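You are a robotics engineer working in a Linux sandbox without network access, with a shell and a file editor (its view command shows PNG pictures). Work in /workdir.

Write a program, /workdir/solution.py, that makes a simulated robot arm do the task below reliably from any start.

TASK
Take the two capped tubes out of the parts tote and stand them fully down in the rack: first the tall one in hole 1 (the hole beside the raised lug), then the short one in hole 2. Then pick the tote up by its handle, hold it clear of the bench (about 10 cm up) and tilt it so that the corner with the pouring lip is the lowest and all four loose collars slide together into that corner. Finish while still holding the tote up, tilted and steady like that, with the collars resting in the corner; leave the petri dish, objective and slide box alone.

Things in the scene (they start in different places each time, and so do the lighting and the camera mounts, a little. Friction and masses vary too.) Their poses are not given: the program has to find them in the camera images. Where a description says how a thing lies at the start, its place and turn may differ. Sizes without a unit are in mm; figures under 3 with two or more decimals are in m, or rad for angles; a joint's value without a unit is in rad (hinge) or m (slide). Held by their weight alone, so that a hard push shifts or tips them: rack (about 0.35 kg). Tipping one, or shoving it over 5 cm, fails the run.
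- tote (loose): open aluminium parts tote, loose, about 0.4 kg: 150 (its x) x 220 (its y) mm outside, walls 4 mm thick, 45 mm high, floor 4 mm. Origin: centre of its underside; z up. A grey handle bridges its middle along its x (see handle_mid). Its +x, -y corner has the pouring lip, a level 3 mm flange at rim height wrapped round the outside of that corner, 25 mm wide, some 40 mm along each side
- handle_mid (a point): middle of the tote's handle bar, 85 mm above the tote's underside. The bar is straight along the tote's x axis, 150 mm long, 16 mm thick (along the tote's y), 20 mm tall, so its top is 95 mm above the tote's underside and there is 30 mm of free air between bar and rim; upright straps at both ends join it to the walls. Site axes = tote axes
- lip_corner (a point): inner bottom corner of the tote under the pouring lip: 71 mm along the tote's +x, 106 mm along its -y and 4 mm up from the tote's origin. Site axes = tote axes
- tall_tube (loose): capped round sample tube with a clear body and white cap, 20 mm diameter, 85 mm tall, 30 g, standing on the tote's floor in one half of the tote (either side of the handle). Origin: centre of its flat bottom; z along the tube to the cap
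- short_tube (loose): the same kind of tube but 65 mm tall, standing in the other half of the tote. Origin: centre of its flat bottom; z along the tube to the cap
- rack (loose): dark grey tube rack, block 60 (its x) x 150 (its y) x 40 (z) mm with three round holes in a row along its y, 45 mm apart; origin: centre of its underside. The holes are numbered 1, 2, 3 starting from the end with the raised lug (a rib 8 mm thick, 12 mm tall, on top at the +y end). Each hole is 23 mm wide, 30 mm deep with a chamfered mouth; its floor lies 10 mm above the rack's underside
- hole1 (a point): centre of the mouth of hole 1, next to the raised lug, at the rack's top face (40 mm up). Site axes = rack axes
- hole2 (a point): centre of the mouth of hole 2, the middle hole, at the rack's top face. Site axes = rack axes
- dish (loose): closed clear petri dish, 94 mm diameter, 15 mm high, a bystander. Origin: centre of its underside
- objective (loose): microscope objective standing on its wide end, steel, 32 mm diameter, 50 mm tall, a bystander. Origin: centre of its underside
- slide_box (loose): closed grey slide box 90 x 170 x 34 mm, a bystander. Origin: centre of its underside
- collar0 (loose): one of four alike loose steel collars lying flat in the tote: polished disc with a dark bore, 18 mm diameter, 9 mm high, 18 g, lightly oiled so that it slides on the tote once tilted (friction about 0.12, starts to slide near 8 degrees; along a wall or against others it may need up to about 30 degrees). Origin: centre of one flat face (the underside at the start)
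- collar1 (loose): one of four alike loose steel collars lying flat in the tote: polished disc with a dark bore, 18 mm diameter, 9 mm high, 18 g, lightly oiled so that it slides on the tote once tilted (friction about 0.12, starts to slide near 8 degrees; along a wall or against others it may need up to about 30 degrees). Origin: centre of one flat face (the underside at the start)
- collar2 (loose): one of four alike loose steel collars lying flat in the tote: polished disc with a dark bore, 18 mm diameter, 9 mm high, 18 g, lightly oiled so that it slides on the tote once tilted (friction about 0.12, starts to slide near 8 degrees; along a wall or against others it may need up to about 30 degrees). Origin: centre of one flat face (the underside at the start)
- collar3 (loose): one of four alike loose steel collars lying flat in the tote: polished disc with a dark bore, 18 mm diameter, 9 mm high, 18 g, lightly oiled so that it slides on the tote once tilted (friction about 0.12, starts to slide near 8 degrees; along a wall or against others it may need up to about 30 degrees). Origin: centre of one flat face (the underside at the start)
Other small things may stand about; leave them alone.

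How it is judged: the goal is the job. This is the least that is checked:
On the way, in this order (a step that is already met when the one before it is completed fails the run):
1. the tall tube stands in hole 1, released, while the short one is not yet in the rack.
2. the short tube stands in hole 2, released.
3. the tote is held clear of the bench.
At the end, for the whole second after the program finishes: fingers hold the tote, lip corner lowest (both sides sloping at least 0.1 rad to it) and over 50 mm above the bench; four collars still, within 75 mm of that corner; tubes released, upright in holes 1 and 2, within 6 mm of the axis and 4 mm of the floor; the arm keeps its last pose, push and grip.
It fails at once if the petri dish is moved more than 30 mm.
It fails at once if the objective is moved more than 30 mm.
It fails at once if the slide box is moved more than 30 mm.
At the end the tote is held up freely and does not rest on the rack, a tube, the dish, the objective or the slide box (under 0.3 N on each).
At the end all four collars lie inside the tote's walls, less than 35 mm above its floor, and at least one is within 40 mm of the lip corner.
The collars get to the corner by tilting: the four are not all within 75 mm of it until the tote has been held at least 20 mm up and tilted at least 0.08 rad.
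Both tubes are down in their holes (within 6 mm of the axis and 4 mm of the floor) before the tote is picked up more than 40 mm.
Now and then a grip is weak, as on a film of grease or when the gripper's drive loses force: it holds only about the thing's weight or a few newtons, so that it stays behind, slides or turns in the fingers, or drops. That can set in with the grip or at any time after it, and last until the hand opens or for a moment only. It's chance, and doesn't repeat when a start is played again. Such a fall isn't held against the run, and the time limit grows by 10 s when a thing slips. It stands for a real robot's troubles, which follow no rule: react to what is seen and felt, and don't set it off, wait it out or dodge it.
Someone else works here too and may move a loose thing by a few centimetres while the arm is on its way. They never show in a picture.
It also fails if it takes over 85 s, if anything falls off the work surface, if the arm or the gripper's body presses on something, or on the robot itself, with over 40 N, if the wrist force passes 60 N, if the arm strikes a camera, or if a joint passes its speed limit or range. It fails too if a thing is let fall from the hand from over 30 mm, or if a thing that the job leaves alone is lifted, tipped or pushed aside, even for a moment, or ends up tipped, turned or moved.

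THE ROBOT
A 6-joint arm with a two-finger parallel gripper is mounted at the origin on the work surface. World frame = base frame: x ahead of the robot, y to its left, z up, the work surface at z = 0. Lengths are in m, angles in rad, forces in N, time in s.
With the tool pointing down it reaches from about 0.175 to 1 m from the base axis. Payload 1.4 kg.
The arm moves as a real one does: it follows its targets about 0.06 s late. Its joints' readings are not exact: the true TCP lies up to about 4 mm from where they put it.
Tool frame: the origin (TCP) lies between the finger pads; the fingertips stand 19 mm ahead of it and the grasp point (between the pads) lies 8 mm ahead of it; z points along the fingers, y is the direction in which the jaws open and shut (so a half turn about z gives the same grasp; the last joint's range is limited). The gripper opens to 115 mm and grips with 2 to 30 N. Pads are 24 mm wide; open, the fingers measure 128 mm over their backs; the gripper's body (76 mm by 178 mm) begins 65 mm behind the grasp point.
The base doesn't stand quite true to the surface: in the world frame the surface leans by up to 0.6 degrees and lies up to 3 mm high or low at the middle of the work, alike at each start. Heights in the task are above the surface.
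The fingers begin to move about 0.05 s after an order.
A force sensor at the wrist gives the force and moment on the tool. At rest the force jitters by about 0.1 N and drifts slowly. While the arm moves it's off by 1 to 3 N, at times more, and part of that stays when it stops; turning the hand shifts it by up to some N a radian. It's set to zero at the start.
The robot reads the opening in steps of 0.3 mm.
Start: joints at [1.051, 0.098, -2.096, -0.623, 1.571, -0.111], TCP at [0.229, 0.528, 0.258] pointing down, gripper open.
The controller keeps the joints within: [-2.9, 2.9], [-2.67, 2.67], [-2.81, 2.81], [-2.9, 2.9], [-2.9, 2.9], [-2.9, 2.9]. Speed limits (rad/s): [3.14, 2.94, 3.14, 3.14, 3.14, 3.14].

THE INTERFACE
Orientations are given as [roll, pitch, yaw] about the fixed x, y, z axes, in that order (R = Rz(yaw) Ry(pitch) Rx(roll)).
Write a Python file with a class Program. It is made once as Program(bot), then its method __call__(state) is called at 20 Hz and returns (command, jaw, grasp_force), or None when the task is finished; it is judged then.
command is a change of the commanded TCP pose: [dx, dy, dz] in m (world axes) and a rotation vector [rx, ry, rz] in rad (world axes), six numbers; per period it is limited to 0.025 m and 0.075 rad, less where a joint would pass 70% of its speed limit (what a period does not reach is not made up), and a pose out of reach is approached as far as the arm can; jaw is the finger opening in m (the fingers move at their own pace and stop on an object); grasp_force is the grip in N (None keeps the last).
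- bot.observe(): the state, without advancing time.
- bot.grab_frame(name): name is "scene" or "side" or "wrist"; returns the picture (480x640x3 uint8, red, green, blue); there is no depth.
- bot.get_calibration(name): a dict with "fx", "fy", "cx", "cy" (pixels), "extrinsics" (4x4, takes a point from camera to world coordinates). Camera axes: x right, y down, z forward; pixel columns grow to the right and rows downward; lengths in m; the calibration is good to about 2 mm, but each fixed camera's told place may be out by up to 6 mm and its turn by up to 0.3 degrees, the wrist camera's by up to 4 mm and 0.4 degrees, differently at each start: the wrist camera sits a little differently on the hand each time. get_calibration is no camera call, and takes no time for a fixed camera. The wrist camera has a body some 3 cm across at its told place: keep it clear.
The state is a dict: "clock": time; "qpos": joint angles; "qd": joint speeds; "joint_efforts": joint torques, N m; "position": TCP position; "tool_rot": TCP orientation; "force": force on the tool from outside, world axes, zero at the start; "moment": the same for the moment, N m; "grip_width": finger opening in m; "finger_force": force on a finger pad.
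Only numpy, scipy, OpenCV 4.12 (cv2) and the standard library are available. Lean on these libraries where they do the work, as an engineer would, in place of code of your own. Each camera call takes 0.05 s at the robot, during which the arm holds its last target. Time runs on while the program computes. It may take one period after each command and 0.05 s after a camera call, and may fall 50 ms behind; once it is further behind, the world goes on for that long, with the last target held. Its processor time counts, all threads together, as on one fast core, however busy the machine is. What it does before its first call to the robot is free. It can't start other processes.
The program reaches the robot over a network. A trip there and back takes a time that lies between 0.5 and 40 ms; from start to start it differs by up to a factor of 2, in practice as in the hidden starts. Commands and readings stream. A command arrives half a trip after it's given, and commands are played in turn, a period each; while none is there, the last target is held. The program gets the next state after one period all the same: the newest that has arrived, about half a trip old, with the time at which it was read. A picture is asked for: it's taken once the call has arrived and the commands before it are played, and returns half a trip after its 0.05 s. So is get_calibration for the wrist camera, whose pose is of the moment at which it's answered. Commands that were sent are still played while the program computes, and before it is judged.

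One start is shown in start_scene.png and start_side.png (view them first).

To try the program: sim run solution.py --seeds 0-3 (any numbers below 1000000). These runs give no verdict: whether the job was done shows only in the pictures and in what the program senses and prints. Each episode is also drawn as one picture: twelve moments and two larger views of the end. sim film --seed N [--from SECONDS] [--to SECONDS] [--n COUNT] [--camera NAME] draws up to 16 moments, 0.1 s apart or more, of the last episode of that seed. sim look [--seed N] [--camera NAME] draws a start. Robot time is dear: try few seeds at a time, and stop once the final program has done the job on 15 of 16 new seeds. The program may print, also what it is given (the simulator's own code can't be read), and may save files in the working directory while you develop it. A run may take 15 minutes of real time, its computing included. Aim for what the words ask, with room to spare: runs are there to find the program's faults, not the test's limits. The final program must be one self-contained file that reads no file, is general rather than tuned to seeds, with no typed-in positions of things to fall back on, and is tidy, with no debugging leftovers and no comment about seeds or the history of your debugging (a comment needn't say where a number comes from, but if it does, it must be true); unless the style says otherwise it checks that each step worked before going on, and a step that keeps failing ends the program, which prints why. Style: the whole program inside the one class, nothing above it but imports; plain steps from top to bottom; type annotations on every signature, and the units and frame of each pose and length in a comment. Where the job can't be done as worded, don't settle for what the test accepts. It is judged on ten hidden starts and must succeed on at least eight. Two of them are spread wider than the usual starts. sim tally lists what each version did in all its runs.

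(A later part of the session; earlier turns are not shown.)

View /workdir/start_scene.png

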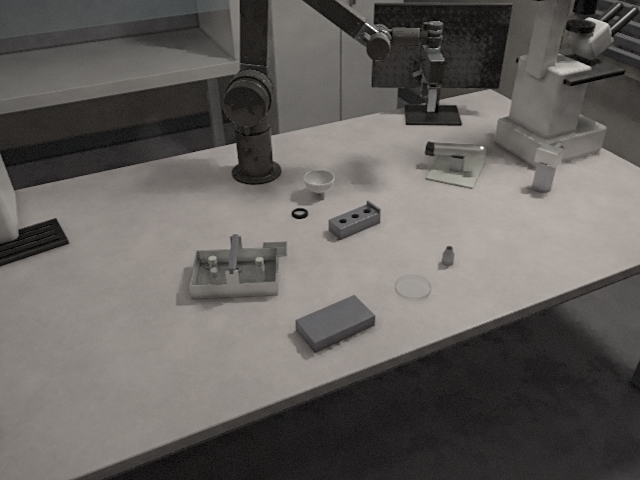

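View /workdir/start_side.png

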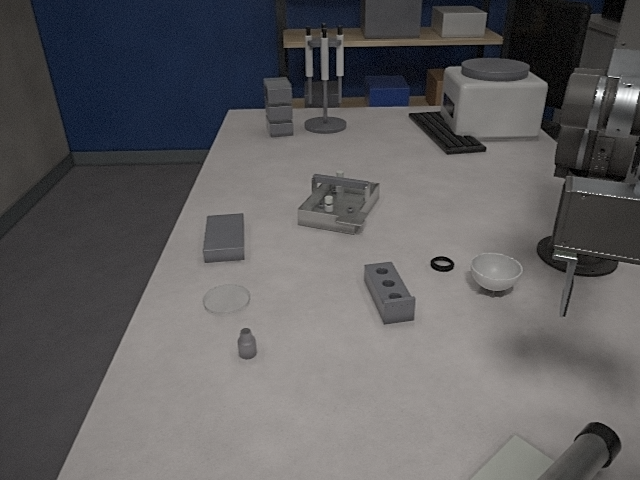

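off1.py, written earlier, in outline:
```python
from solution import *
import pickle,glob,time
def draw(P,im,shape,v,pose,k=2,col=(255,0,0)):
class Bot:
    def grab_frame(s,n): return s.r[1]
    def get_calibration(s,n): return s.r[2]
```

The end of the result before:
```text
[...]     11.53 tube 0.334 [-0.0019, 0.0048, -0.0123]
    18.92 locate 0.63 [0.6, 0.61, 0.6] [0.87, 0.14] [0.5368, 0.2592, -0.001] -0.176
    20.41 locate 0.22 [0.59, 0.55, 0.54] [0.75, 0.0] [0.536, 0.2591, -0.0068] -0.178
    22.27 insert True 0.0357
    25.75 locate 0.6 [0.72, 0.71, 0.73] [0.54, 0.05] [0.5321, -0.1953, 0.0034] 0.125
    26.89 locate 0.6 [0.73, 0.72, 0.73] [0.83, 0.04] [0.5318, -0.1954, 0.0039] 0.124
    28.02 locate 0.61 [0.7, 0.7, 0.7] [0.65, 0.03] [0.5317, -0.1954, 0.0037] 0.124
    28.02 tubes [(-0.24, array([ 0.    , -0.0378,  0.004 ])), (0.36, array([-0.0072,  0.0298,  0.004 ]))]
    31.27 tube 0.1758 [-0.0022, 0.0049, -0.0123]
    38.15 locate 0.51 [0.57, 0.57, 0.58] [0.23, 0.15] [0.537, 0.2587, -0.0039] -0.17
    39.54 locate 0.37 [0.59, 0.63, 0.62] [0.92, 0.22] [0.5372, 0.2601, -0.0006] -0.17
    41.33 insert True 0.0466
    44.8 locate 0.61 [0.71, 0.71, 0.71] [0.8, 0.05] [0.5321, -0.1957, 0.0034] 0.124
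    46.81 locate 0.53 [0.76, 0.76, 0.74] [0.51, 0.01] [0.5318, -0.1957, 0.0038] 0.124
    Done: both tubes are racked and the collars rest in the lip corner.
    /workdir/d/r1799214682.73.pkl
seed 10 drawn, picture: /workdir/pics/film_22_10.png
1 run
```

```bash
cd /workdir; cat > show.py <<'E'
import pickle,glob,sys,cv2,numpy as np
f=sys.argv[1] if len(sys.argv)>1 and sys.argv[1]!='-' else sorted(glob.glob('d/r*'))[-1]
rec,tr=pickle.load(open(f,'rb'))
idx=eval(sys.argv[2]) if len(sys.argv)>2 else range(len(rec))
ims=[]
for i in idx:
    im=rec[i][1][...,::-1].copy(); cv2.putText(im,f"{i} t={rec[i][3]['clock']:.1f}",(5,470),0,.8,(0,255,255),2); ims.append(im)
n=3 if len(ims)<=9 else 4 if len(ims)<=16 else 6
while len(ims)%n: ims.append(ims[0]*0)
m=np.vstack([np.hstack(ims[i:i+n]) for i in range(0,len(ims),n)]); cv2.imwrite('m.png',cv2.resize(m,None,fx=3/n,fy=3/n,interpolation=cv2.INTER_AREA))
E
cat > tr.py <<'E'
import pickle,glob,sys,numpy as np
f=sys.argv[1] if sys.argv[1]!='-' else sorted(glob.glob('d/r*'))[-1]
rec,tr=pickle.load(open(f,'rb'));np.set_printoptions(suppress=True,precision=1,linewidth=200)
for st,g,j in tr[::int(sys.argv[4]) if len(sys.argv)>4 else 1]:
    if float(sys.argv[2])<=st['clock']<=float(sys.argv[3]): print(f"{st['clock']:.2f}",g[:3,3]*1000,(st['position']-g[:3,3])*1000,st['force'],(st['moment']*100),round(st['grip_width']*1000,1),round(st['finger_force'],1))
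E
python3 show.py - "[6,7,8,9,10,11,12,13,17,18,21,22,26,28,29,31]"; python3 tr.py - 10 15.5 2;python3 tr.py - 19.4 23; python3 tr.py - 47 56 4
```

View /workdir/m.png

```text
10.03 [ 535.8 -257.   168.4] [-5.2  1.4  3.8] [ 0.2  0.4 -0.8] [-1.6 -0.6 -0.3] 50.0 0.0
10.12 [ 538.9 -257.2  166.8] [-4.4  1.4  3.3] [0.2 0.3 0.1] [-2.5 -0.1 -0.8] 50.0 0.0
10.22 [ 541.4 -257.3  165.5] [-3.4  1.3  2.8] [ 0.2 -0.2  0.3] [-2.4  0.3 -0.8] 50.0 0.0
10.32 [ 542.9 -257.4  164.6] [-2.3  1.3  2.1] [ 0.4 -0.  -0.1] [-3.7  0.5 -0.2] 50.0 0.0
10.43 [ 543.5 -257.4  164.3] [-1.   1.2  1.4] [ 0.8 -0.3 -0.2] [-3.3 -0.4 -1.5] 50.0 0.0
10.53 [ 543.5 -257.5  156.6] [-0.1  1.2  8.7] [ 0.5 -0.2 -0.2] [-2.4  1.1 -1.4] 50.0 0.0
10.62 [ 543.5 -257.6  142.1] [ 1.3  0.4 21.7] [ 0.6 -0.2  1. ] [-2.4  1.2 -0.8] 50.0 0.0
10.72 [ 543.5 -257.7  134.3] [ 2.2 -0.1 17.6] [ 0.4 -0.4  0.8] [-3.   0.6 -1.8] 50.0 0.0
10.82 [ 543.5 -257.7  134.3] [-0.1  1.3  0.8] [-0.1 -0.6 -1.2] [-1.6  1.9 -1.3] 50.0 0.0
10.93 [ 543.5 -257.7  134.3] [-1.2  2.  -4. ] [ 0.3  0.2 -0.4] [-1.7  1.5 -0.7] 50.0 0.0
11.03 [ 543.5 -257.7  134.3] [-0.   1.3 -0.5] [ 0.1  0.2 -0.5] [-2.9  0.2 -0.6] 50.0 0.0
11.12 [ 543.5 -257.7  134.3] [1.1 0.5 2.5] [ 0.7 -0.   0.3] [-2.8 -0.2 -0.9] 50.0 0.0
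11.22 [ 543.5 -257.7  134.3] [ 1.3 -0.1  3. ] [ 0.4  0.1 -0.1] [-2.4  0.1 -1.3] 50.0 0.0
11.32 [ 543.5 -257.7  134.3] [ 0.9 -0.5  2.1] [ 0.5 -0.1  0.1] [-3.2  0.5 -1.2] 50.0 0.0
11.43 [ 543.4 -257.4  132.6] [ 0.  -0.6  1.7] [ 0.4 -0.   0. ] [-2.1  1.3 -1.2] 50.0 0.0
11.63 [ 542.7 -255.7  122.7] [ 0.2 -1.9  9.8] [ 0.5 -0.   0.5] [-2.6  1.7 -1.3] 50.0 0.0
11.73 [ 541.9 -254.1  112.7] [ 1.5 -3.7 15.2] [ 0.8 -0.4  1.2] [-4.   0.5 -1.6] 50.0 0.0
11.83 [ 541.8 -253.8  111. ] [-0.6 -1.5  3.2] [0.3 0.1 0. ] [-2.1  1.3 -0.9] 50.0 0.0
11.93 [ 541.8 -253.8  111. ] [-3.5  1.  -6.9] [ 0.3  0.1 -1.3] [-2.2  2.5 -1.6] 50.0 0.0
12.03 [ 541.8 -253.8  111. ] [-2.7  0.8 -5.6] [ 0.7  0.2 -0.3] [-3.   0.6 -1.4] 50.0 0.0
12.13 [ 541.8 -253.8  111. ] [-1.   0.  -2.1] [ 0.6 -0.  -0.3] [-2.3  1.5 -1.8] 50.0 0.0
12.23 [ 541.8 -253.8  111. ] [ 0.4 -0.5  0.9] [ 0.6 -0.5  0.1] [-2.5  0.8 -1. ] 50.0 0.0
12.33 [ 541.8 -253.8  111. ] [ 1.  -0.5  1.9] [ 0.5 -0.2 -0.2] [-3.   1.1 -0.5] 50.0 0.0
12.43 [ 541.8 -253.8  111. ] [ 0.8 -0.3  1.7] [ 0.5 -0.3  0.1] [-2.5  0.8 -0.7] 50.0 0.0
12.53 [ 541.8 -253.8  108.2] [0.2 0.  3.4] [ 0.4 -0.2 -0.1] [-2.   1.1 -0.8] 50.0 0.0
12.63 [ 541.8 -253.8  102.6] [-0.1  0.3  7.4] [0.5 0.1 0.3] [-2.8  1.5 -1.2] 50.0 0.0
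12.73 [ 541.8 -253.8   96.9] [0.1 0.1 7.7] [ 0.7 -0.   0.5] [-2.4  1.3 -1. ] 50.0 0.0
12.83 [ 541.8 -253.8   91.3] [-0.6  0.5  5.7] [ 0.5 -0.1 -0.1] [-2.1  1.6 -0.5] 50.0 0.0
12.93 [ 541.8 -253.8   85.7] [-0.9  0.7  5. ] [ 0.9 -0.2  0.2] [-2.8  1.1 -1. ] 50.0 0.0
13.03 [ 541.8 -253.8   80.1] [-0.7  0.6  5.4] [ 0.4  0.1 -0.1] [-2.4  0.2 -0.8] 50.0 0.0
13.13 [ 541.8 -253.8   74.4] [-0.6  0.5  5.7] [ 0.4  0.2 -0.1] [-2.8  1.2 -1.5] 50.0 0.0
13.23 [ 541.8 -253.8   68.8] [-0.7  0.6  5.8] [0.7 0.1 0.2] [-1.8  1.3 -1.1] 50.0 0.0
13.33 [ 541.8 -253.8   66. ] [-0.9  0.7  2.9] [ 0.7 -0.2 -0.2] [-2.9  1.  -0.9] 50.0 0.0
13.43 [ 541.8 -253.8   66. ] [-1.4  1.  -2.6] [ 0.5 -0.1 -0.4] [-2.1  1.1 -0.8] 50.0 0.0
13.53 [ 541.8 -253.8   66. ] [-1.5  1.1 -3.4] [ 0.6  0.1 -0. ] [-2.4  2.8 -1.3] 50.0 0.0
13.63 [ 541.8 -253.8   66. ] [-0.8  0.7 -2. ] [ 0.5 -0.1  0.2] [-1.7  1.5 -0.9] 50.0 0.0
13.73 [ 541.8 -253.8   66. ] [-0.5  0.5 -1.1] [ 0.5 -0.  -0. ] [-3.2  1.2 -0.8] 50.0 0.0
13.83 [ 541.8 -253.8   66. ] [-0.4  0.4 -1. ] [ 0.5 -0.1  0. ] [-1.7  1.7 -0.9] 50.0 0.0
13.93 [ 541.8 -253.8   66. ] [-0.1  0.2 -0.5] [ 0.6 -0.1  0.1] [-3.   1.  -1.1] 50.0 0.0
14.14 [ 541.8 -253.8   66. ] [ 0.1  0.1 -0.1] [ 0.5 -0.2  0.1] [-1.3  1.3 -0.6] 48.9 0.0
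14.24 [ 541.8 -253.8   66. ] [ 0.   0.1 -0.1] [ 0.6 -0.2  0. ] [-2.   1.6 -0.7] 36.4 0.0
14.34 [ 541.8 -253.8   66. ] [ 0.   0.2 -0.2] [ 0.9 -0.3 -0.2] [-4.1 -7.7 -0. ] 21.2 0.3
14.44 [ 541.8 -253.8   66. ] [-0.   0.1 -0.2] [ 0.5 -0.   0.1] [-1.3 -0.  -1.4] 19.4 15.0
14.66 [ 541.8 -253.8   69.8] [-0.1 -0.  -4. ] [0.5 0.1 0.3] [-0.1 -0.6 -1.3] 19.4 15.0
14.76 [ 541.8 -253.8   80.2] [ -0.6   0.2 -13.7] [ 0.6 -0.  -1.1] [-2.5  0.8 -1.1] 19.4 15.0
14.86 [ 541.8 -253.8   95.3] [ -1.1   0.5 -21.8] [ 0.8  0.1 -1.4] [-2.8  0.7 -0.3] 19.4 15.0
14.96 [ 541.8 -253.8  113.4] [ -0.8   0.3 -24.9] [ 0.8  0.  -0.7] [-2.4 -0.1 -0.5] 19.4 15.0
15.06 [ 541.8 -253.8  132.9] [ -0.9   0.3 -25.9] [ 0.7  0.1 -0. ] [-1.9  1.7 -2. ] 19.4 15.0
15.16 [ 541.8 -253.8  151.9] [ -0.9   0.4 -24.9] [ 1.  -0.  -0.5] [-3.5  0.9  0. ] 19.4 15.0
15.26 [ 541.8 -253.8  168.8] [ -0.6   0.2 -21.6] [-0.3  0.6 -0.7] [-3.   1.  -1.1] 19.4 15.0
15.36 [ 541.8 -253.8  181.7] [ -0.4   0.1 -16. ] [0.5 0.  0. ] [-2.7  0.6 -0.6] 19.4 15.0
15.46 [ 541.8 -253.8  189. ] [-0.1 -0.1 -8.2] [0.1 0.2 0.4] [-2.2  0.7 -1.1] 19.4 15.0
19.40 [537.5 262.  161. ] [ -4.4 -29.8  20.8] [ 0.1 -0.9  1. ] [-4.4  0.3 -1.4] 19.4 15.0
19.45 [539.5 273.6 153.9] [ -4.5 -31.   21.3] [ 0.6 -0.8  1. ] [-2.4  0.6 -0.3] 19.4 15.0
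19.50 [541.4 284.5 147.1] [ -4.6 -30.5  20.2] [ 0.1 -0.6  0.3] [-0.9 -0.7 -0.6] 19.4 15.0
19.55 [543.  294.2 141.1] [ -4.5 -28.3  17.8] [ 0.2 -0.2 -0.2] [ 1.5  0.6 -0.9] 19.4 15.0
19.60 [544.3 301.9 136.4] [ -4.1 -24.3  14.4] [-0.2  0.2 -0.4] [ 2.4 -1.4 -1.1] 19.4 15.0
19.65 [545.2 307.  133.2] [ -3.4 -18.6  10. ] [-0.1  0.2 -0. ] [ 4.  -0.4 -1. ] 19.4 15.0
19.70 [545.5 308.8 132.1] [ -2.4 -11.1   4.7] [ 0.3  1.  -0.3] [ 5.  -0.6 -1.5] 19.4 15.0
19.75 [545.5 308.8 132.1] [-1.3 -4.1 -0.4] [ 0.2  0.9 -1.3] [ 6.9 -0.8 -1.4] 19.4 15.0
19.80 [545.5 308.8 132.1] [-0.7  0.1 -3.4] [-0.1  0.7 -0.8] [ 7.9 -2.9 -1.1] 19.4 15.0
19.85 [545.5 308.8 132.1] [-0.6  1.2 -4.2] [-0.   0.2 -0.7] [ 4.3 -0.7 -1.4] 19.4 15.0
19.90 [545.5 308.8 132.1] [-0.7  1.  -3.2] [-0.1 -0.4 -0.6] [ 0.4  0.7 -0.7] 19.4 15.0
19.95 [545.5 308.8 132.1] [-0.7  0.6 -1.5] [-0.1 -0.7 -0.3] [-0.2  0.9 -1.3] 19.4 15.0
20.00 [545.5 308.8 132.1] [-0.5  0.4  0.2] [-0.2 -0.9 -0.2] [ 0.4  0.7 -0.6] 19.4 15.0
20.05 [545.5 308.8 132.1] [-0.1  0.2  1.3] [-0.2 -0.5 -0.4] [-0.5  0.9 -0.2] 19.4 15.0
20.10 [545.5 308.8 132.1] [0.1 0.  1.9] [-0.  -0.3 -0.5] [ 0.3  0.1 -1.2] 19.4 15.0
20.15 [545.5 308.8 132.1] [ 0.2 -0.2  1.8] [-0.1 -0.2 -0.6] [-0.8  1.  -0.7] 19.4 15.0
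20.20 [545.5 308.8 132.1] [ 0.2 -0.2  1.6] [ 0.1 -0.4 -0.3] [-0.7  1.3 -1. ] 19.4 15.0
20.25 [545.5 308.8 132.1] [ 0.2 -0.3  1.1] [-0.  -0.2 -0.2] [ 0.2 -0.5 -1.5] 19.4 15.0
20.30 [545.4 308.3 129.9] [0.3 0.2 2.6] [-0.  -0.1 -0.4] [ 0.2  0.1 -0.4] 19.4 15.0
20.67 [545.1 307.1 124.7] [0.3 1.3 5.7] [-0.1 -0.3 -0.3] [ 0.2  0.  -0.3] 19.4 15.0
20.72 [544.7 305.7 118.4] [ 1.   2.8 11.9] [ 0.  -0.4 -0.2] [-0.9  1.2 -1.1] 19.4 15.0
20.77 [544.4 304.5 113.2] [ 2.1  4.1 15.9] [ 0.2 -0.2  0.3] [ 1.8 -0.9 -0.6] 19.4 15.0
20.82 [544.3 304.  111. ] [ 2.6  4.  13.9] [ 0.4 -0.4  0.5] [ 2.  -2.  -0.5] 19.4 15.0
20.87 [544.3 304.  111. ] [1.6 2.4 6.7] [ 0.1 -0.2 -0. ] [ 1.  -1.5 -0.2] 19.4 15.0
20.92 [544.3 304.  111. ] [-0.5  0.4 -1.1] [-0.5 -0.3 -1.7] [-1.1 -0.5 -0.6] 19.4 15.0
20.97 [544.3 304.  111. ] [-2.3 -1.  -6.4] [-0.2 -0.7 -1.7] [-2.2  2.9 -0.7] 19.4 15.0
21.02 [544.3 304.  111. ] [-2.8 -1.4 -7.5] [-0.2 -0.3 -1.1] [-1.6  1.2  0.6] 19.4 15.0
21.07 [544.3 304.  111. ] [-2.2 -1.1 -6.4] [-0.4 -0.3 -0.6] [ 0.2  0.3 -0.5] 19.4 15.0
21.12 [544.3 304.  111. ] [-1.2 -0.7 -4.5] [-0.2 -0.1 -0.2] [-0.3 -0.1 -1.1] 19.4 15.0
21.17 [544.3 304.  111. ] [-0.4 -0.3 -2.5] [ 0.1 -0.1 -0.4] [ 0.7  0.2 -0.4] 19.4 15.0
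21.22 [544.3 304.  111. ] [ 0.4 -0.  -0.6] [-0.1 -0.5 -0.4] [-0.  -1.4 -0.9] 19.4 15.0
21.27 [544.3 304.  111. ] [1.  0.3 1.1] [-0.2 -0.4 -0.4] [ 0.6  0.5 -1.2] 19.4 15.0
21.32 [544.3 304.  111. ] [1.4 0.5 2.2] [ 0.1 -0.3 -0. ] [ 1.5  0.2 -0.6] 19.4 15.0
21.37 [544.3 304.  111. ] [1.5 0.5 2.5] [-0.1 -0.3 -0.4] [-0.   1.4 -1.2] 19.4 15.0
21.42 [544.3 304.  111. ] [1.3 0.4 2.4] [-0.1 -0.1 -0.5] [ 1.5  0.8 -0.2] 19.4 15.0
21.47 [544.3 304.  111. ] [1.  0.3 2. ] [ 0.  -0.3 -0.5] [ 1.6  0.2 -1. ] 19.4 15.0
21.52 [544.3 304.  111. ] [0.6 0.1 1.4] [ 0.2 -0.3 -0.6] [ 0.2  0.6 -1.6] 19.4 15.0
21.57 [544.3 304.  111. ] [ 0.1 -0.1  0.6] [ 0.1 -0.2 -0.4] [ 0.2  0.1 -0.8] 19.4 15.0
21.62 [544.3 304.  109.7] [-0.4 -0.3  1. ] [-0.2 -0.1 -0.4] [0.3 0.8 0.7] 19.4 15.0
21.77 [544.3 304.  108.5] [-0.8 -0.4  1. ] [-0.  -0.3 -0.4] [-0.3  0.2 -0.2] 19.4 15.0
21.82 [544.3 304.  107.3] [-0.6 -0.2  2.2] [ 0.  -0.3 -0.3] [ 0.1  1.3 -1.6] 19.4 15.0
21.88 [544.3 304.  106. ] [-0.4 -0.1  2.8] [-0.  -0.3 -0. ] [ 0.3 -0.6 -2. ] 19.4 15.0
21.93 [544.3 304.  104.8] [-0.4  0.   2.7] [-0.1 -0.4 -0.5] [ 0.4  0.1 -0.8] 19.4 15.0
21.98 [544.3 304.  103.5] [-0.4  0.   2.4] [-0.2 -0.5 -0.1] [ 0.1 -0.8 -1.8] 19.4 15.0
22.02 [544.3 304.  102.3] [-0.6 -0.   1.9] [ 0.1 -0.4 -0.5] [-0.4  0.3 -1.2] 19.4 15.0
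22.07 [544.3 304.  101. ] [-0.8 -0.1  1.6] [-0.2 -0.5 -0.4] [ 0.2 -0.2 -0.5] 19.4 15.0
22.12 [544.3 304.   99.8] [-0.9 -0.1  1.5] [ 0.  -0.4 -0.3] [0.7 0.1 0. ] 19.4 15.0
22.18 [544.3 304.   98.6] [-0.9 -0.1  1.4] [ 0.2 -0.5 -0.3] [ 0.4 -0.  -0.4] 19.4 15.0
22.23 [544.3 304.  102.3] [-0.7 -0.  -3.2] [-2.3 -1.7  7.4] [-21.9  47.7   1.4] 19.4 15.0
22.27 [544.3 304.  102.3] [ 0.1  0.3 -3.3] [-2.7 -1.6 12.8] [-17.5  64.1   1.7] 19.8 15.0
22.43 [544.3 304.  102.3] [-0.9 -0.1 -2.1] [ 0.1 -0.2 -0.2] [-0.4  0.3  0.2] 19.4 15.0
22.48 [544.3 304.  102.3] [-0.8 -0.  -1.8] [ 0.1 -0.3 -0.1] [0.8 0.6 0.6] 20.8 0.0
22.53 [544.3 304.  102.3] [-0.8 -0.  -1.8] [-0.1 -0.2 -0. ] [-0.2  1.1 -0.3] 26.0 0.0
22.58 [544.3 304.  102.3] [-0.8 -0.  -1.8] [ 0.1 -0.3 -0.1] [0.5 0.5 0.3] 33.0 0.0
22.63 [544.3 304.  102.3] [-0.8 -0.  -1.8] [-0.  -0.3 -0.1] [-0.1  0.7  0.5] 40.6 0.0
22.68 [544.3 304.  102.3] [-0.8 -0.  -1.8] [-0.  -0.3 -0. ] [ 0.6  0.6 -0.1] 46.5 0.0
22.73 [544.3 304.  102.3] [-0.9 -0.  -1.8] [ 0.  -0.2 -0.2] [-0.1  1.  -1. ] 48.9 0.0
22.78 [544.3 304.  102.3] [-0.8 -0.  -1.7] [-0.  -0.3 -0.1] [ 1.6  0.4 -0.3] 49.6 0.0
22.83 [544.3 304.  102.3] [-0.9 -0.1 -1.7] [ 0.  -0.2 -0.1] [-0.2  0.4 -0.3] 50.0 0.0
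22.88 [544.3 304.  103.6] [-0.8 -0.  -2.8] [-0.  -0.2 -0.1] [ 0.8  0.3 -0.2] 50.0 0.0
22.93 [544.3 304.  107.1] [-0.8 -0.  -6.3] [-0.1 -0.3  0. ] [ 1.1 -0.3 -1. ] 50.0 0.0
22.98 [544.3 304.  112.6] [ -1.   -0.1 -11.6] [ 0.2 -0.1 -0.2] [ 0.9 -0.9 -0.9] 50.0 0.0
47.47 [ 531.8 -194.6  118.5] [ 1.6 -0.3 11.1] [-0.1 -0.1  0.8] [-2.7 -2.  -0.5] 60.0 0.0
47.67 [ 531.7 -194.8  106.6] [-0.   0.7  7.2] [-0.5  0.2  0.5] [-2.3  0.8  0.3] 60.0 0.0
47.87 [ 531.6 -194.9   94.7] [0.4 0.6 7.8] [ 0.1 -0.2  0.4] [-3.3 -0.5 -0.5] 60.0 0.0
48.07 [ 531.5 -195.    88.8] [0.3 0.5 2. ] [-0.1 -0.3 -0.3] [-2.5 -1.7  0.3] 60.0 0.0
48.27 [ 531.5 -195.    88.8] [-0.3  0.5 -1. ] [ 0.2 -0.1  0.3] [-2.6 -0.6  0.2] 60.0 0.0
48.47 [ 531.5 -195.    88.8] [0.1 0.2 0.5] [0.  0.  0.2] [-2.6 -0.   0.2] 60.0 0.0
48.67 [ 531.5 -195.    88.8] [0.1 0.2 0.5] [-0.1  0.   0.1] [-2.5 -0.5 -0.3] 38.9 0.0
48.87 [ 531.5 -195.    88.8] [0.1 0.2 0.5] [-0.   0.3 -0.2] [ 0. -4.  1.] 16.0 30.0
49.17 [ 531.5 -195.    92.5] [ 0.   0.2 -3.2] [ 0.3 -0.2 -2.4] [-9.6 -9.1 -0.1] 16.0 30.0
49.38 [ 531.5 -195.   106.6] [ -0.9   0.7 -11.6] [ 0.2 -0.4 -4.9] [-4.6 -1.2  0.6] 16.0 30.0
49.58 [ 531.5 -195.   127.3] [ -0.2   0.3 -13.4] [ 0.3  0.1 -3.8] [-5.3 -2.   0.9] 16.0 30.0
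49.77 [ 531.5 -195.   150.2] [  0.2   0.1 -13.6] [ 0.1 -0.3 -4. ] [-3.5 -0.7  0.3] 16.0 30.0
49.98 [ 531.5 -195.   171. ] [  0.2   0.1 -11.4] [-0.4  0.3 -4.2] [-4.3 -0.7 -0.7] 16.0 30.0
50.17 [ 531.5 -195.   185.1] [ 0.4  0.1 -6.8] [ 0.1 -0.3 -4. ] [-3.3 -2.   0.2] 16.0 30.0
50.38 [ 531.5 -195.   188.9] [ 0.4  0.  -0.1] [ 0.  -0.1 -4. ] [-4.8 -1.9  0.2] 16.0 30.0
50.68 [ 531.5 -195.   190.4] [-0.4  0.4 -1.4] [ 0.   0.  -4.4] [-5.5  0.3  1.1] 16.0 30.0
50.88 [ 531.5 -195.   193.6] [-0.2  0.4 -3.2] [ 0.2 -0.1 -4.5] [-6.3 -5.8 -0.3] 16.0 30.0
51.08 [ 531.5 -195.   198.2] [ 0.2  0.2 -3. ] [-0.  -0.  -4.3] [-10.2  -9.4  -0. ] 16.0 30.0
51.28 [ 531.5 -195.   203.8] [ 0.2  0.1 -3.5] [-0.2 -0.2 -4. ] [-14.7 -14.3   0.9] 16.0 30.0
51.48 [ 531.5 -195.   210.2] [ 0.3  0.1 -3.4] [ 0.  -0.4 -4.3] [-20.3 -21.4   1.3] 16.0 30.0
51.68 [ 531.5 -195.   217.1] [ 0.5 -0.1 -2.6] [ 0.2  0.  -4. ] [-24.7 -28.4   0.4] 16.0 30.0
51.88 [ 531.5 -195.   224. ] [ 0.5 -0.1 -2.7] [ 0.1  0.2 -4. ] [-30.2 -33.9   1.1] 16.0 30.0
52.08 [ 531.5 -195.   230.6] [ 0.6 -0.1 -2.5] [ 0.  -0.3 -4.5] [-35.9 -38.8   1.5] 16.0 30.0
52.28 [ 531.5 -195.   236.7] [ 0.7 -0.3 -2.1] [ 0.3  0.1 -3.7] [-35.8 -47.7   1.4] 16.0 30.0
52.48 [ 531.5 -195.   241.9] [ 0.8 -0.3 -1.5] [ 0.2  0.1 -4.4] [-41.6 -55.    0.7] 16.0 30.0
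52.68 [ 531.5 -195.   245.8] [ 0.9 -0.3 -0.7] [ 0.2  0.2 -4.1] [-48.6 -59.9   0.5] 16.0 30.0
52.88 [ 531.5 -195.   248.2] [ 0.6 -0.1 -0.2] [-0.1 -0.2 -3.9] [-50.1 -64.5   0.7] 16.0 30.0
53.08 [ 531.5 -195.   248.8] [ 0.4 -0.   0.3] [ 0.1 -0.  -4.2] [-51.1 -65.5   1.1] 16.0 30.0
53.28 [ 531.5 -195.   248.8] [0.3 0.1 0.5] [ 0.2  0.1 -4.2] [-52.8 -65.8   1.8] 16.0 30.0
53.48 [ 531.5 -195.   248.8] [0.3 0.1 0.5] [ 0.2  0.2 -4.1] [-53.2 -66.9   0.7] 16.0 30.0
53.68 [ 531.5 -195.   248.8] [0.3 0.1 0.4] [ 0.2  0.1 -4. ] [-52.8 -66.8   0.8] 16.0 30.0
53.99 [ 531.5 -195.   248.8] [0.2 0.1 0.4] [ 0.2  0.1 -4.1] [-52.6 -65.7  -0.3] 16.0 30.0
54.19 [ 531.5 -195.   248.8] [0.2 0.1 0.5] [ 0.2  0.1 -4.1] [-52.2 -66.4   1.7] 16.0 30.0
54.39 [ 531.5 -195.   248.8] [0.2 0.1 0.4] [ 0.1  0.  -4.1] [-52.5 -66.3   0.4] 16.0 30.0
Traceback (most recent call last):
  File "/workdir/show.py", line 7, in <module>
    im=rec[i][1][...,::-1].copy(); cv2.putText(im,f"{i} t={rec[i][3]['clock']:.1f}",(5,470),0,.8,(0,255,255),2); ims.append(im)
       ~~~^^^
IndexError: list index out of range
```

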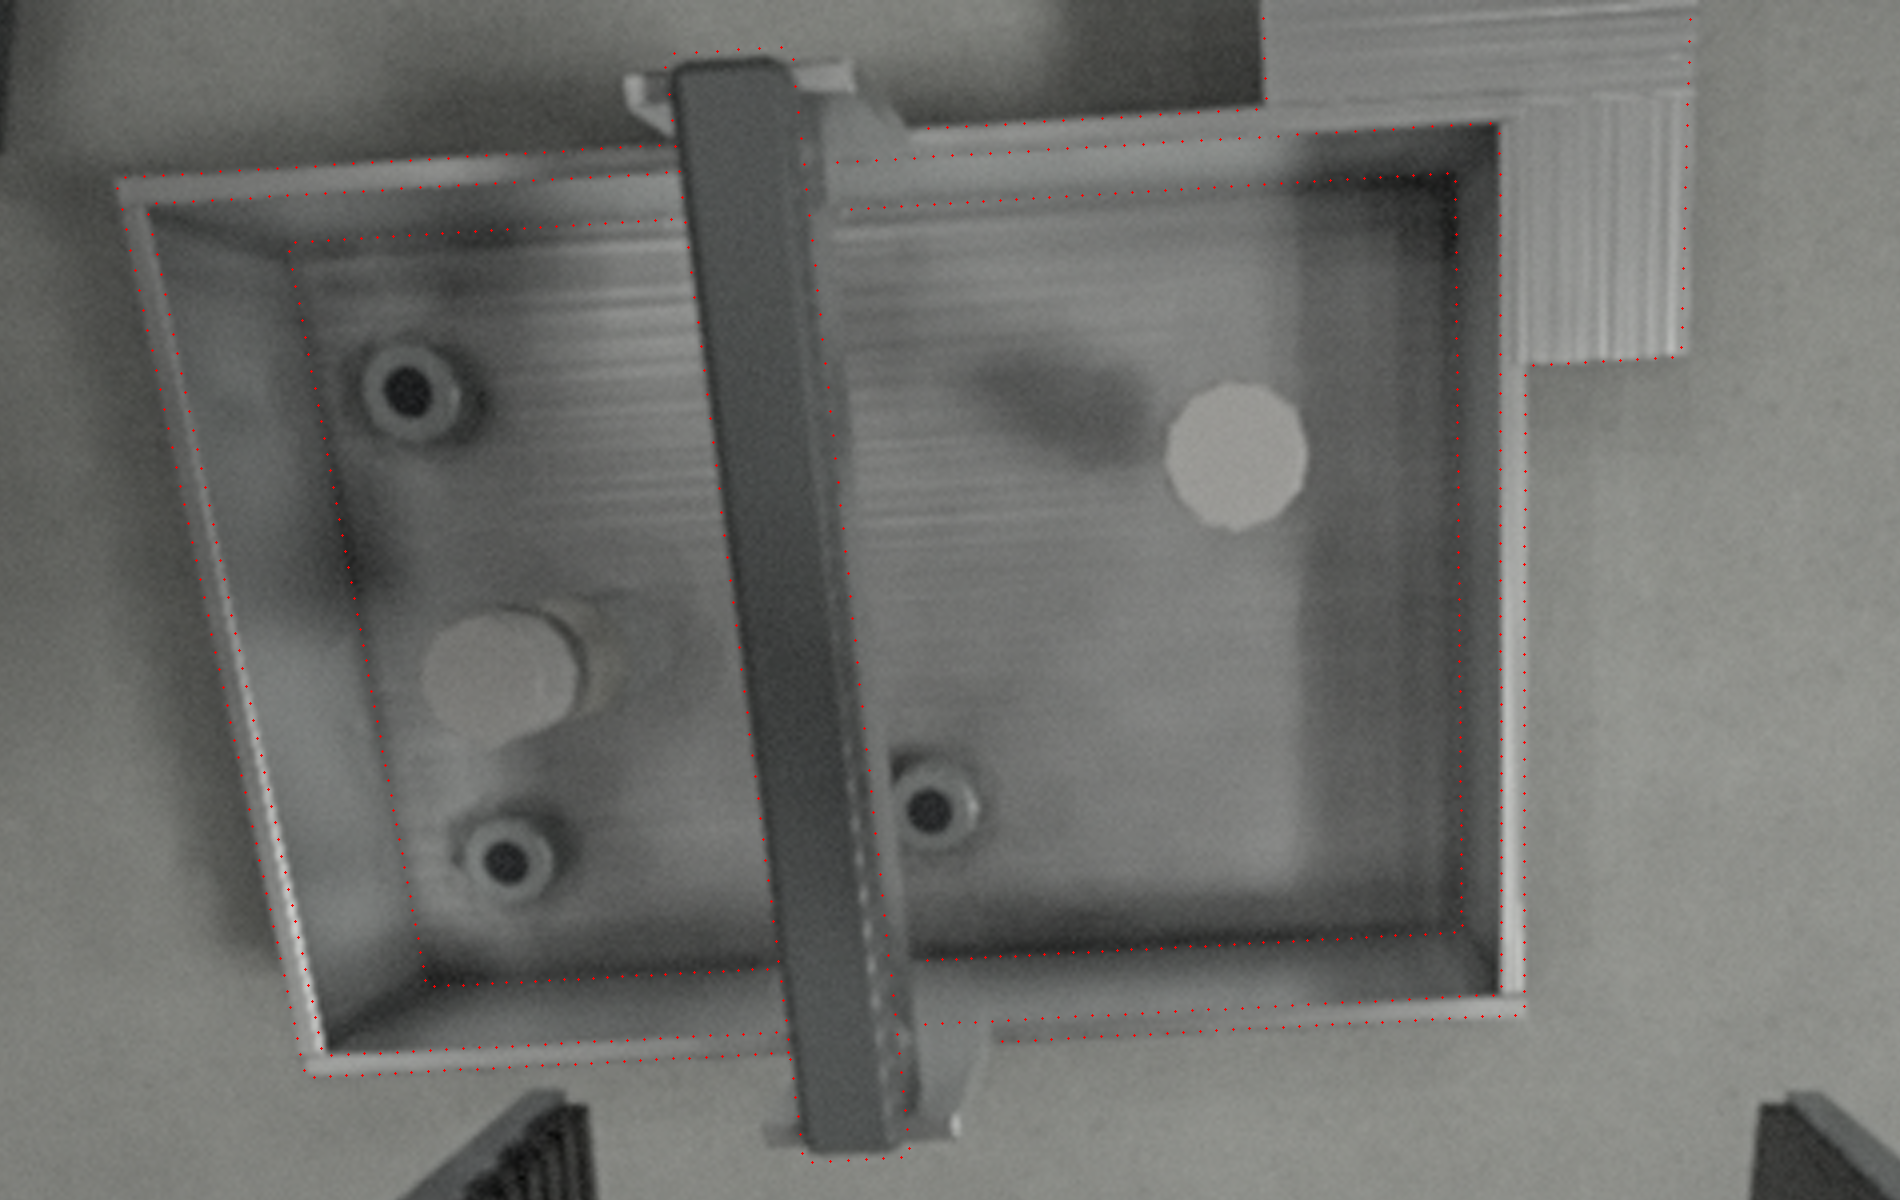

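```bash
cd /workdir; python3 show.py - "[6,7,8,9,10,11,12,13,17,18,21,22,-4,-3,-2,-1]"
```

View /workdir/m.png

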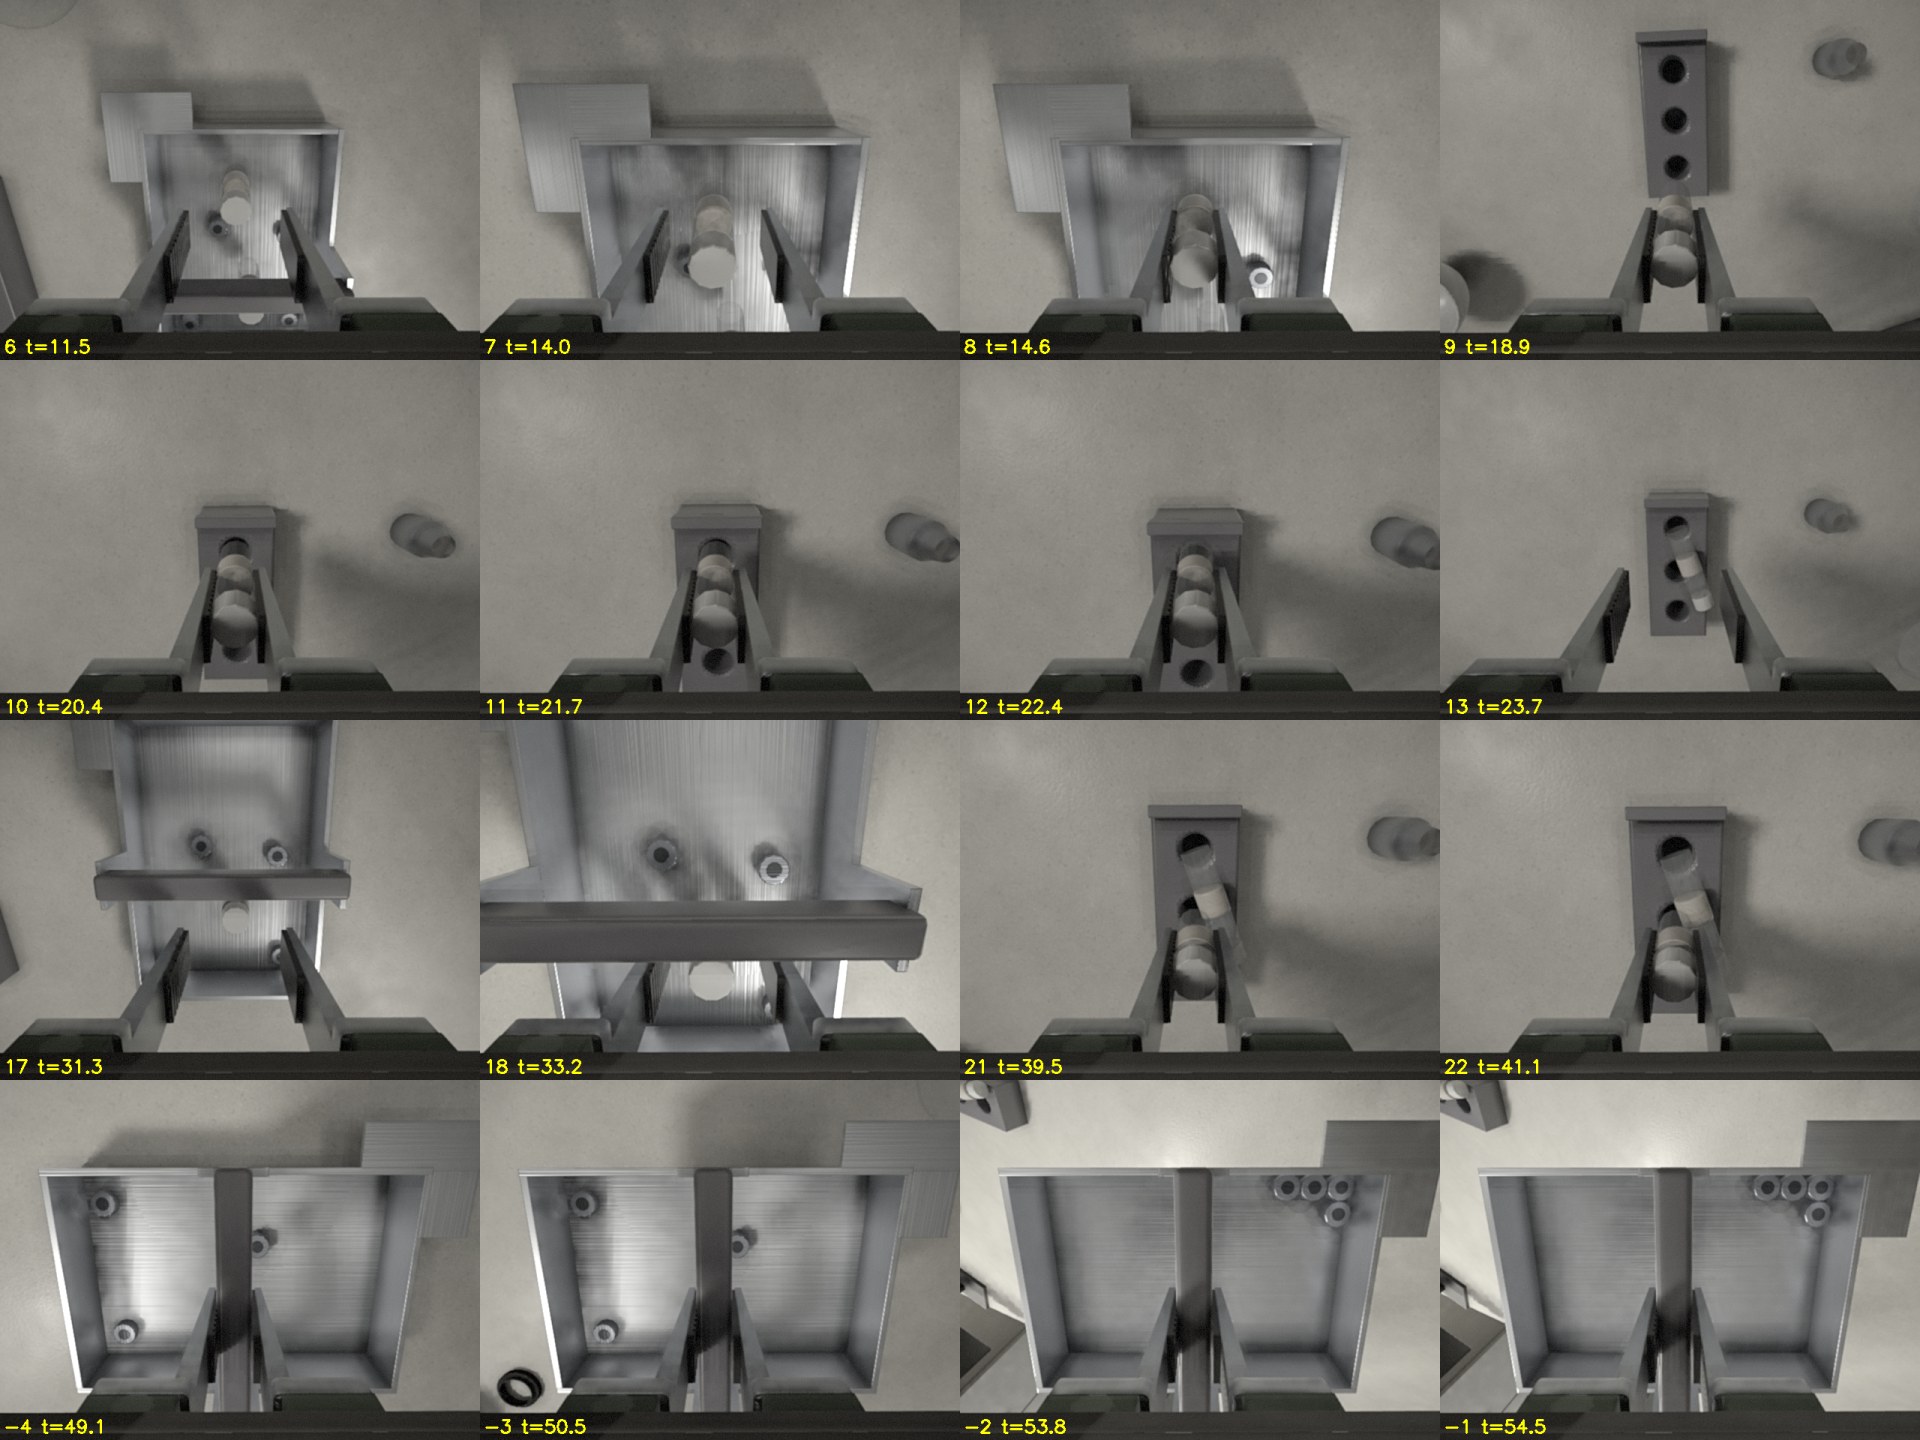

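```bash
cd /workdir; cat > off4.py <<'E'
from off1 import *
Program.log=lambda *a:None
for f,i,L,xy in [(1,7,.085,(-.003,-.064)),(3,7,.085,(.002,-.056)),(0,7,.065,(-.007,.030)),(2,7,.065,(-.004,.055)),(2,5,.085,(.023,-.062))]:
    rec,T,K=pickle.load(open(sorted(glob.glob('d/c*'))[f],'rb')); T=Program._pose(T[:3],(0,0,T[3]))
    b=Bot(); P=Program(b); b.r=rec[2]; P.state=rec[2][3]; P._calibrate_wrist_camera()
    b.r=rec[i];v=P._look('wrist'); p=P._locate(P.tote_shape,v,T); v=P._seen_from(p,v)
    P.CAP_RADIUS=.0098; sh=P._make_tube(L); q=P._fit(sh,v,P._pose((*xy,.004)),(.002,.002,0,0,0,0))
    eye=v.camera[:3,3]-q[:3,3]; a0=np.arctan2(eye[1],eye[0]); A=a0+np.linspace(-.7,.7,15); z=np.arange(-4,L*1000+4,1.)
    pts=q[:3,3]+np.stack([.0098*np.cos(A)[:,None]+0*z,.0098*np.sin(A)[:,None]+0*z,z/1000+0*A[:,None]],-1)
    g=P._sample(v.image,P._project(v,pts)).mean(0); d=np.linalg.norm(np.gradient(g,axis=0),axis=1)
    print(L,q[:3,3].round(4),[(z[k],round(float(d[k]),3)) for k in range(1,len(d)-1) if d[k]>max(d[k-1],d[k+1],.008)])
rec,tr=pickle.load(open(sorted(glob.glob('d/r*'))[0],'rb'))
cv2.imwrite('m.png',np.hstack([cv2.resize(cv2.normalize(rec[i][1][160:420,240:400,::-1],None,0,255,cv2.NORM_MINMAX),None,fx=3,fy=3,interpolation=cv2.INTER_CUBIC) for i in (9,10,20,21)]))
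E
python3 off4.py
```

View /workdir/m.png

```text
0.085 [-0.0031 -0.0643  0.004 ] [(np.float64(1.0), 0.02), (np.float64(28.0), 0.08), (np.float64(44.0), 0.055), (np.float64(47.0), 0.041), (np.float64(63.0), 0.008), (np.float64(69.0), 0.016), (np.float64(73.0), 0.064), (np.float64(86.0), 0.16)]
0.085 [ 0.0039 -0.0569  0.004 ] [(np.float64(23.0), 0.138), (np.float64(28.0), 0.01), (np.float64(36.0), 0.01), (np.float64(44.0), 0.051), (np.float64(72.0), 0.075), (np.float64(81.0), 0.016), (np.float64(85.0), 0.159)]
0.065 [-0.0066  0.0294  0.004 ] [(np.float64(47.0), 0.08), (np.float64(53.0), 0.069)]
0.065 [-0.0039  0.0545  0.004 ] [(np.float64(-2.0), 0.073), (np.float64(28.0), 0.029), (np.float64(31.0), 0.011), (np.float64(44.0), 0.033), (np.float64(47.0), 0.042), (np.float64(53.0), 0.071), (np.float64(66.0), 0.042)]
0.085 [ 0.0232 -0.0621  0.004 ] [(np.float64(0.0), 0.016), (np.float64(26.0), 0.054), (np.float64(48.0), 0.02), (np.float64(72.0), 0.025), (np.float64(86.0), 0.085)]
```

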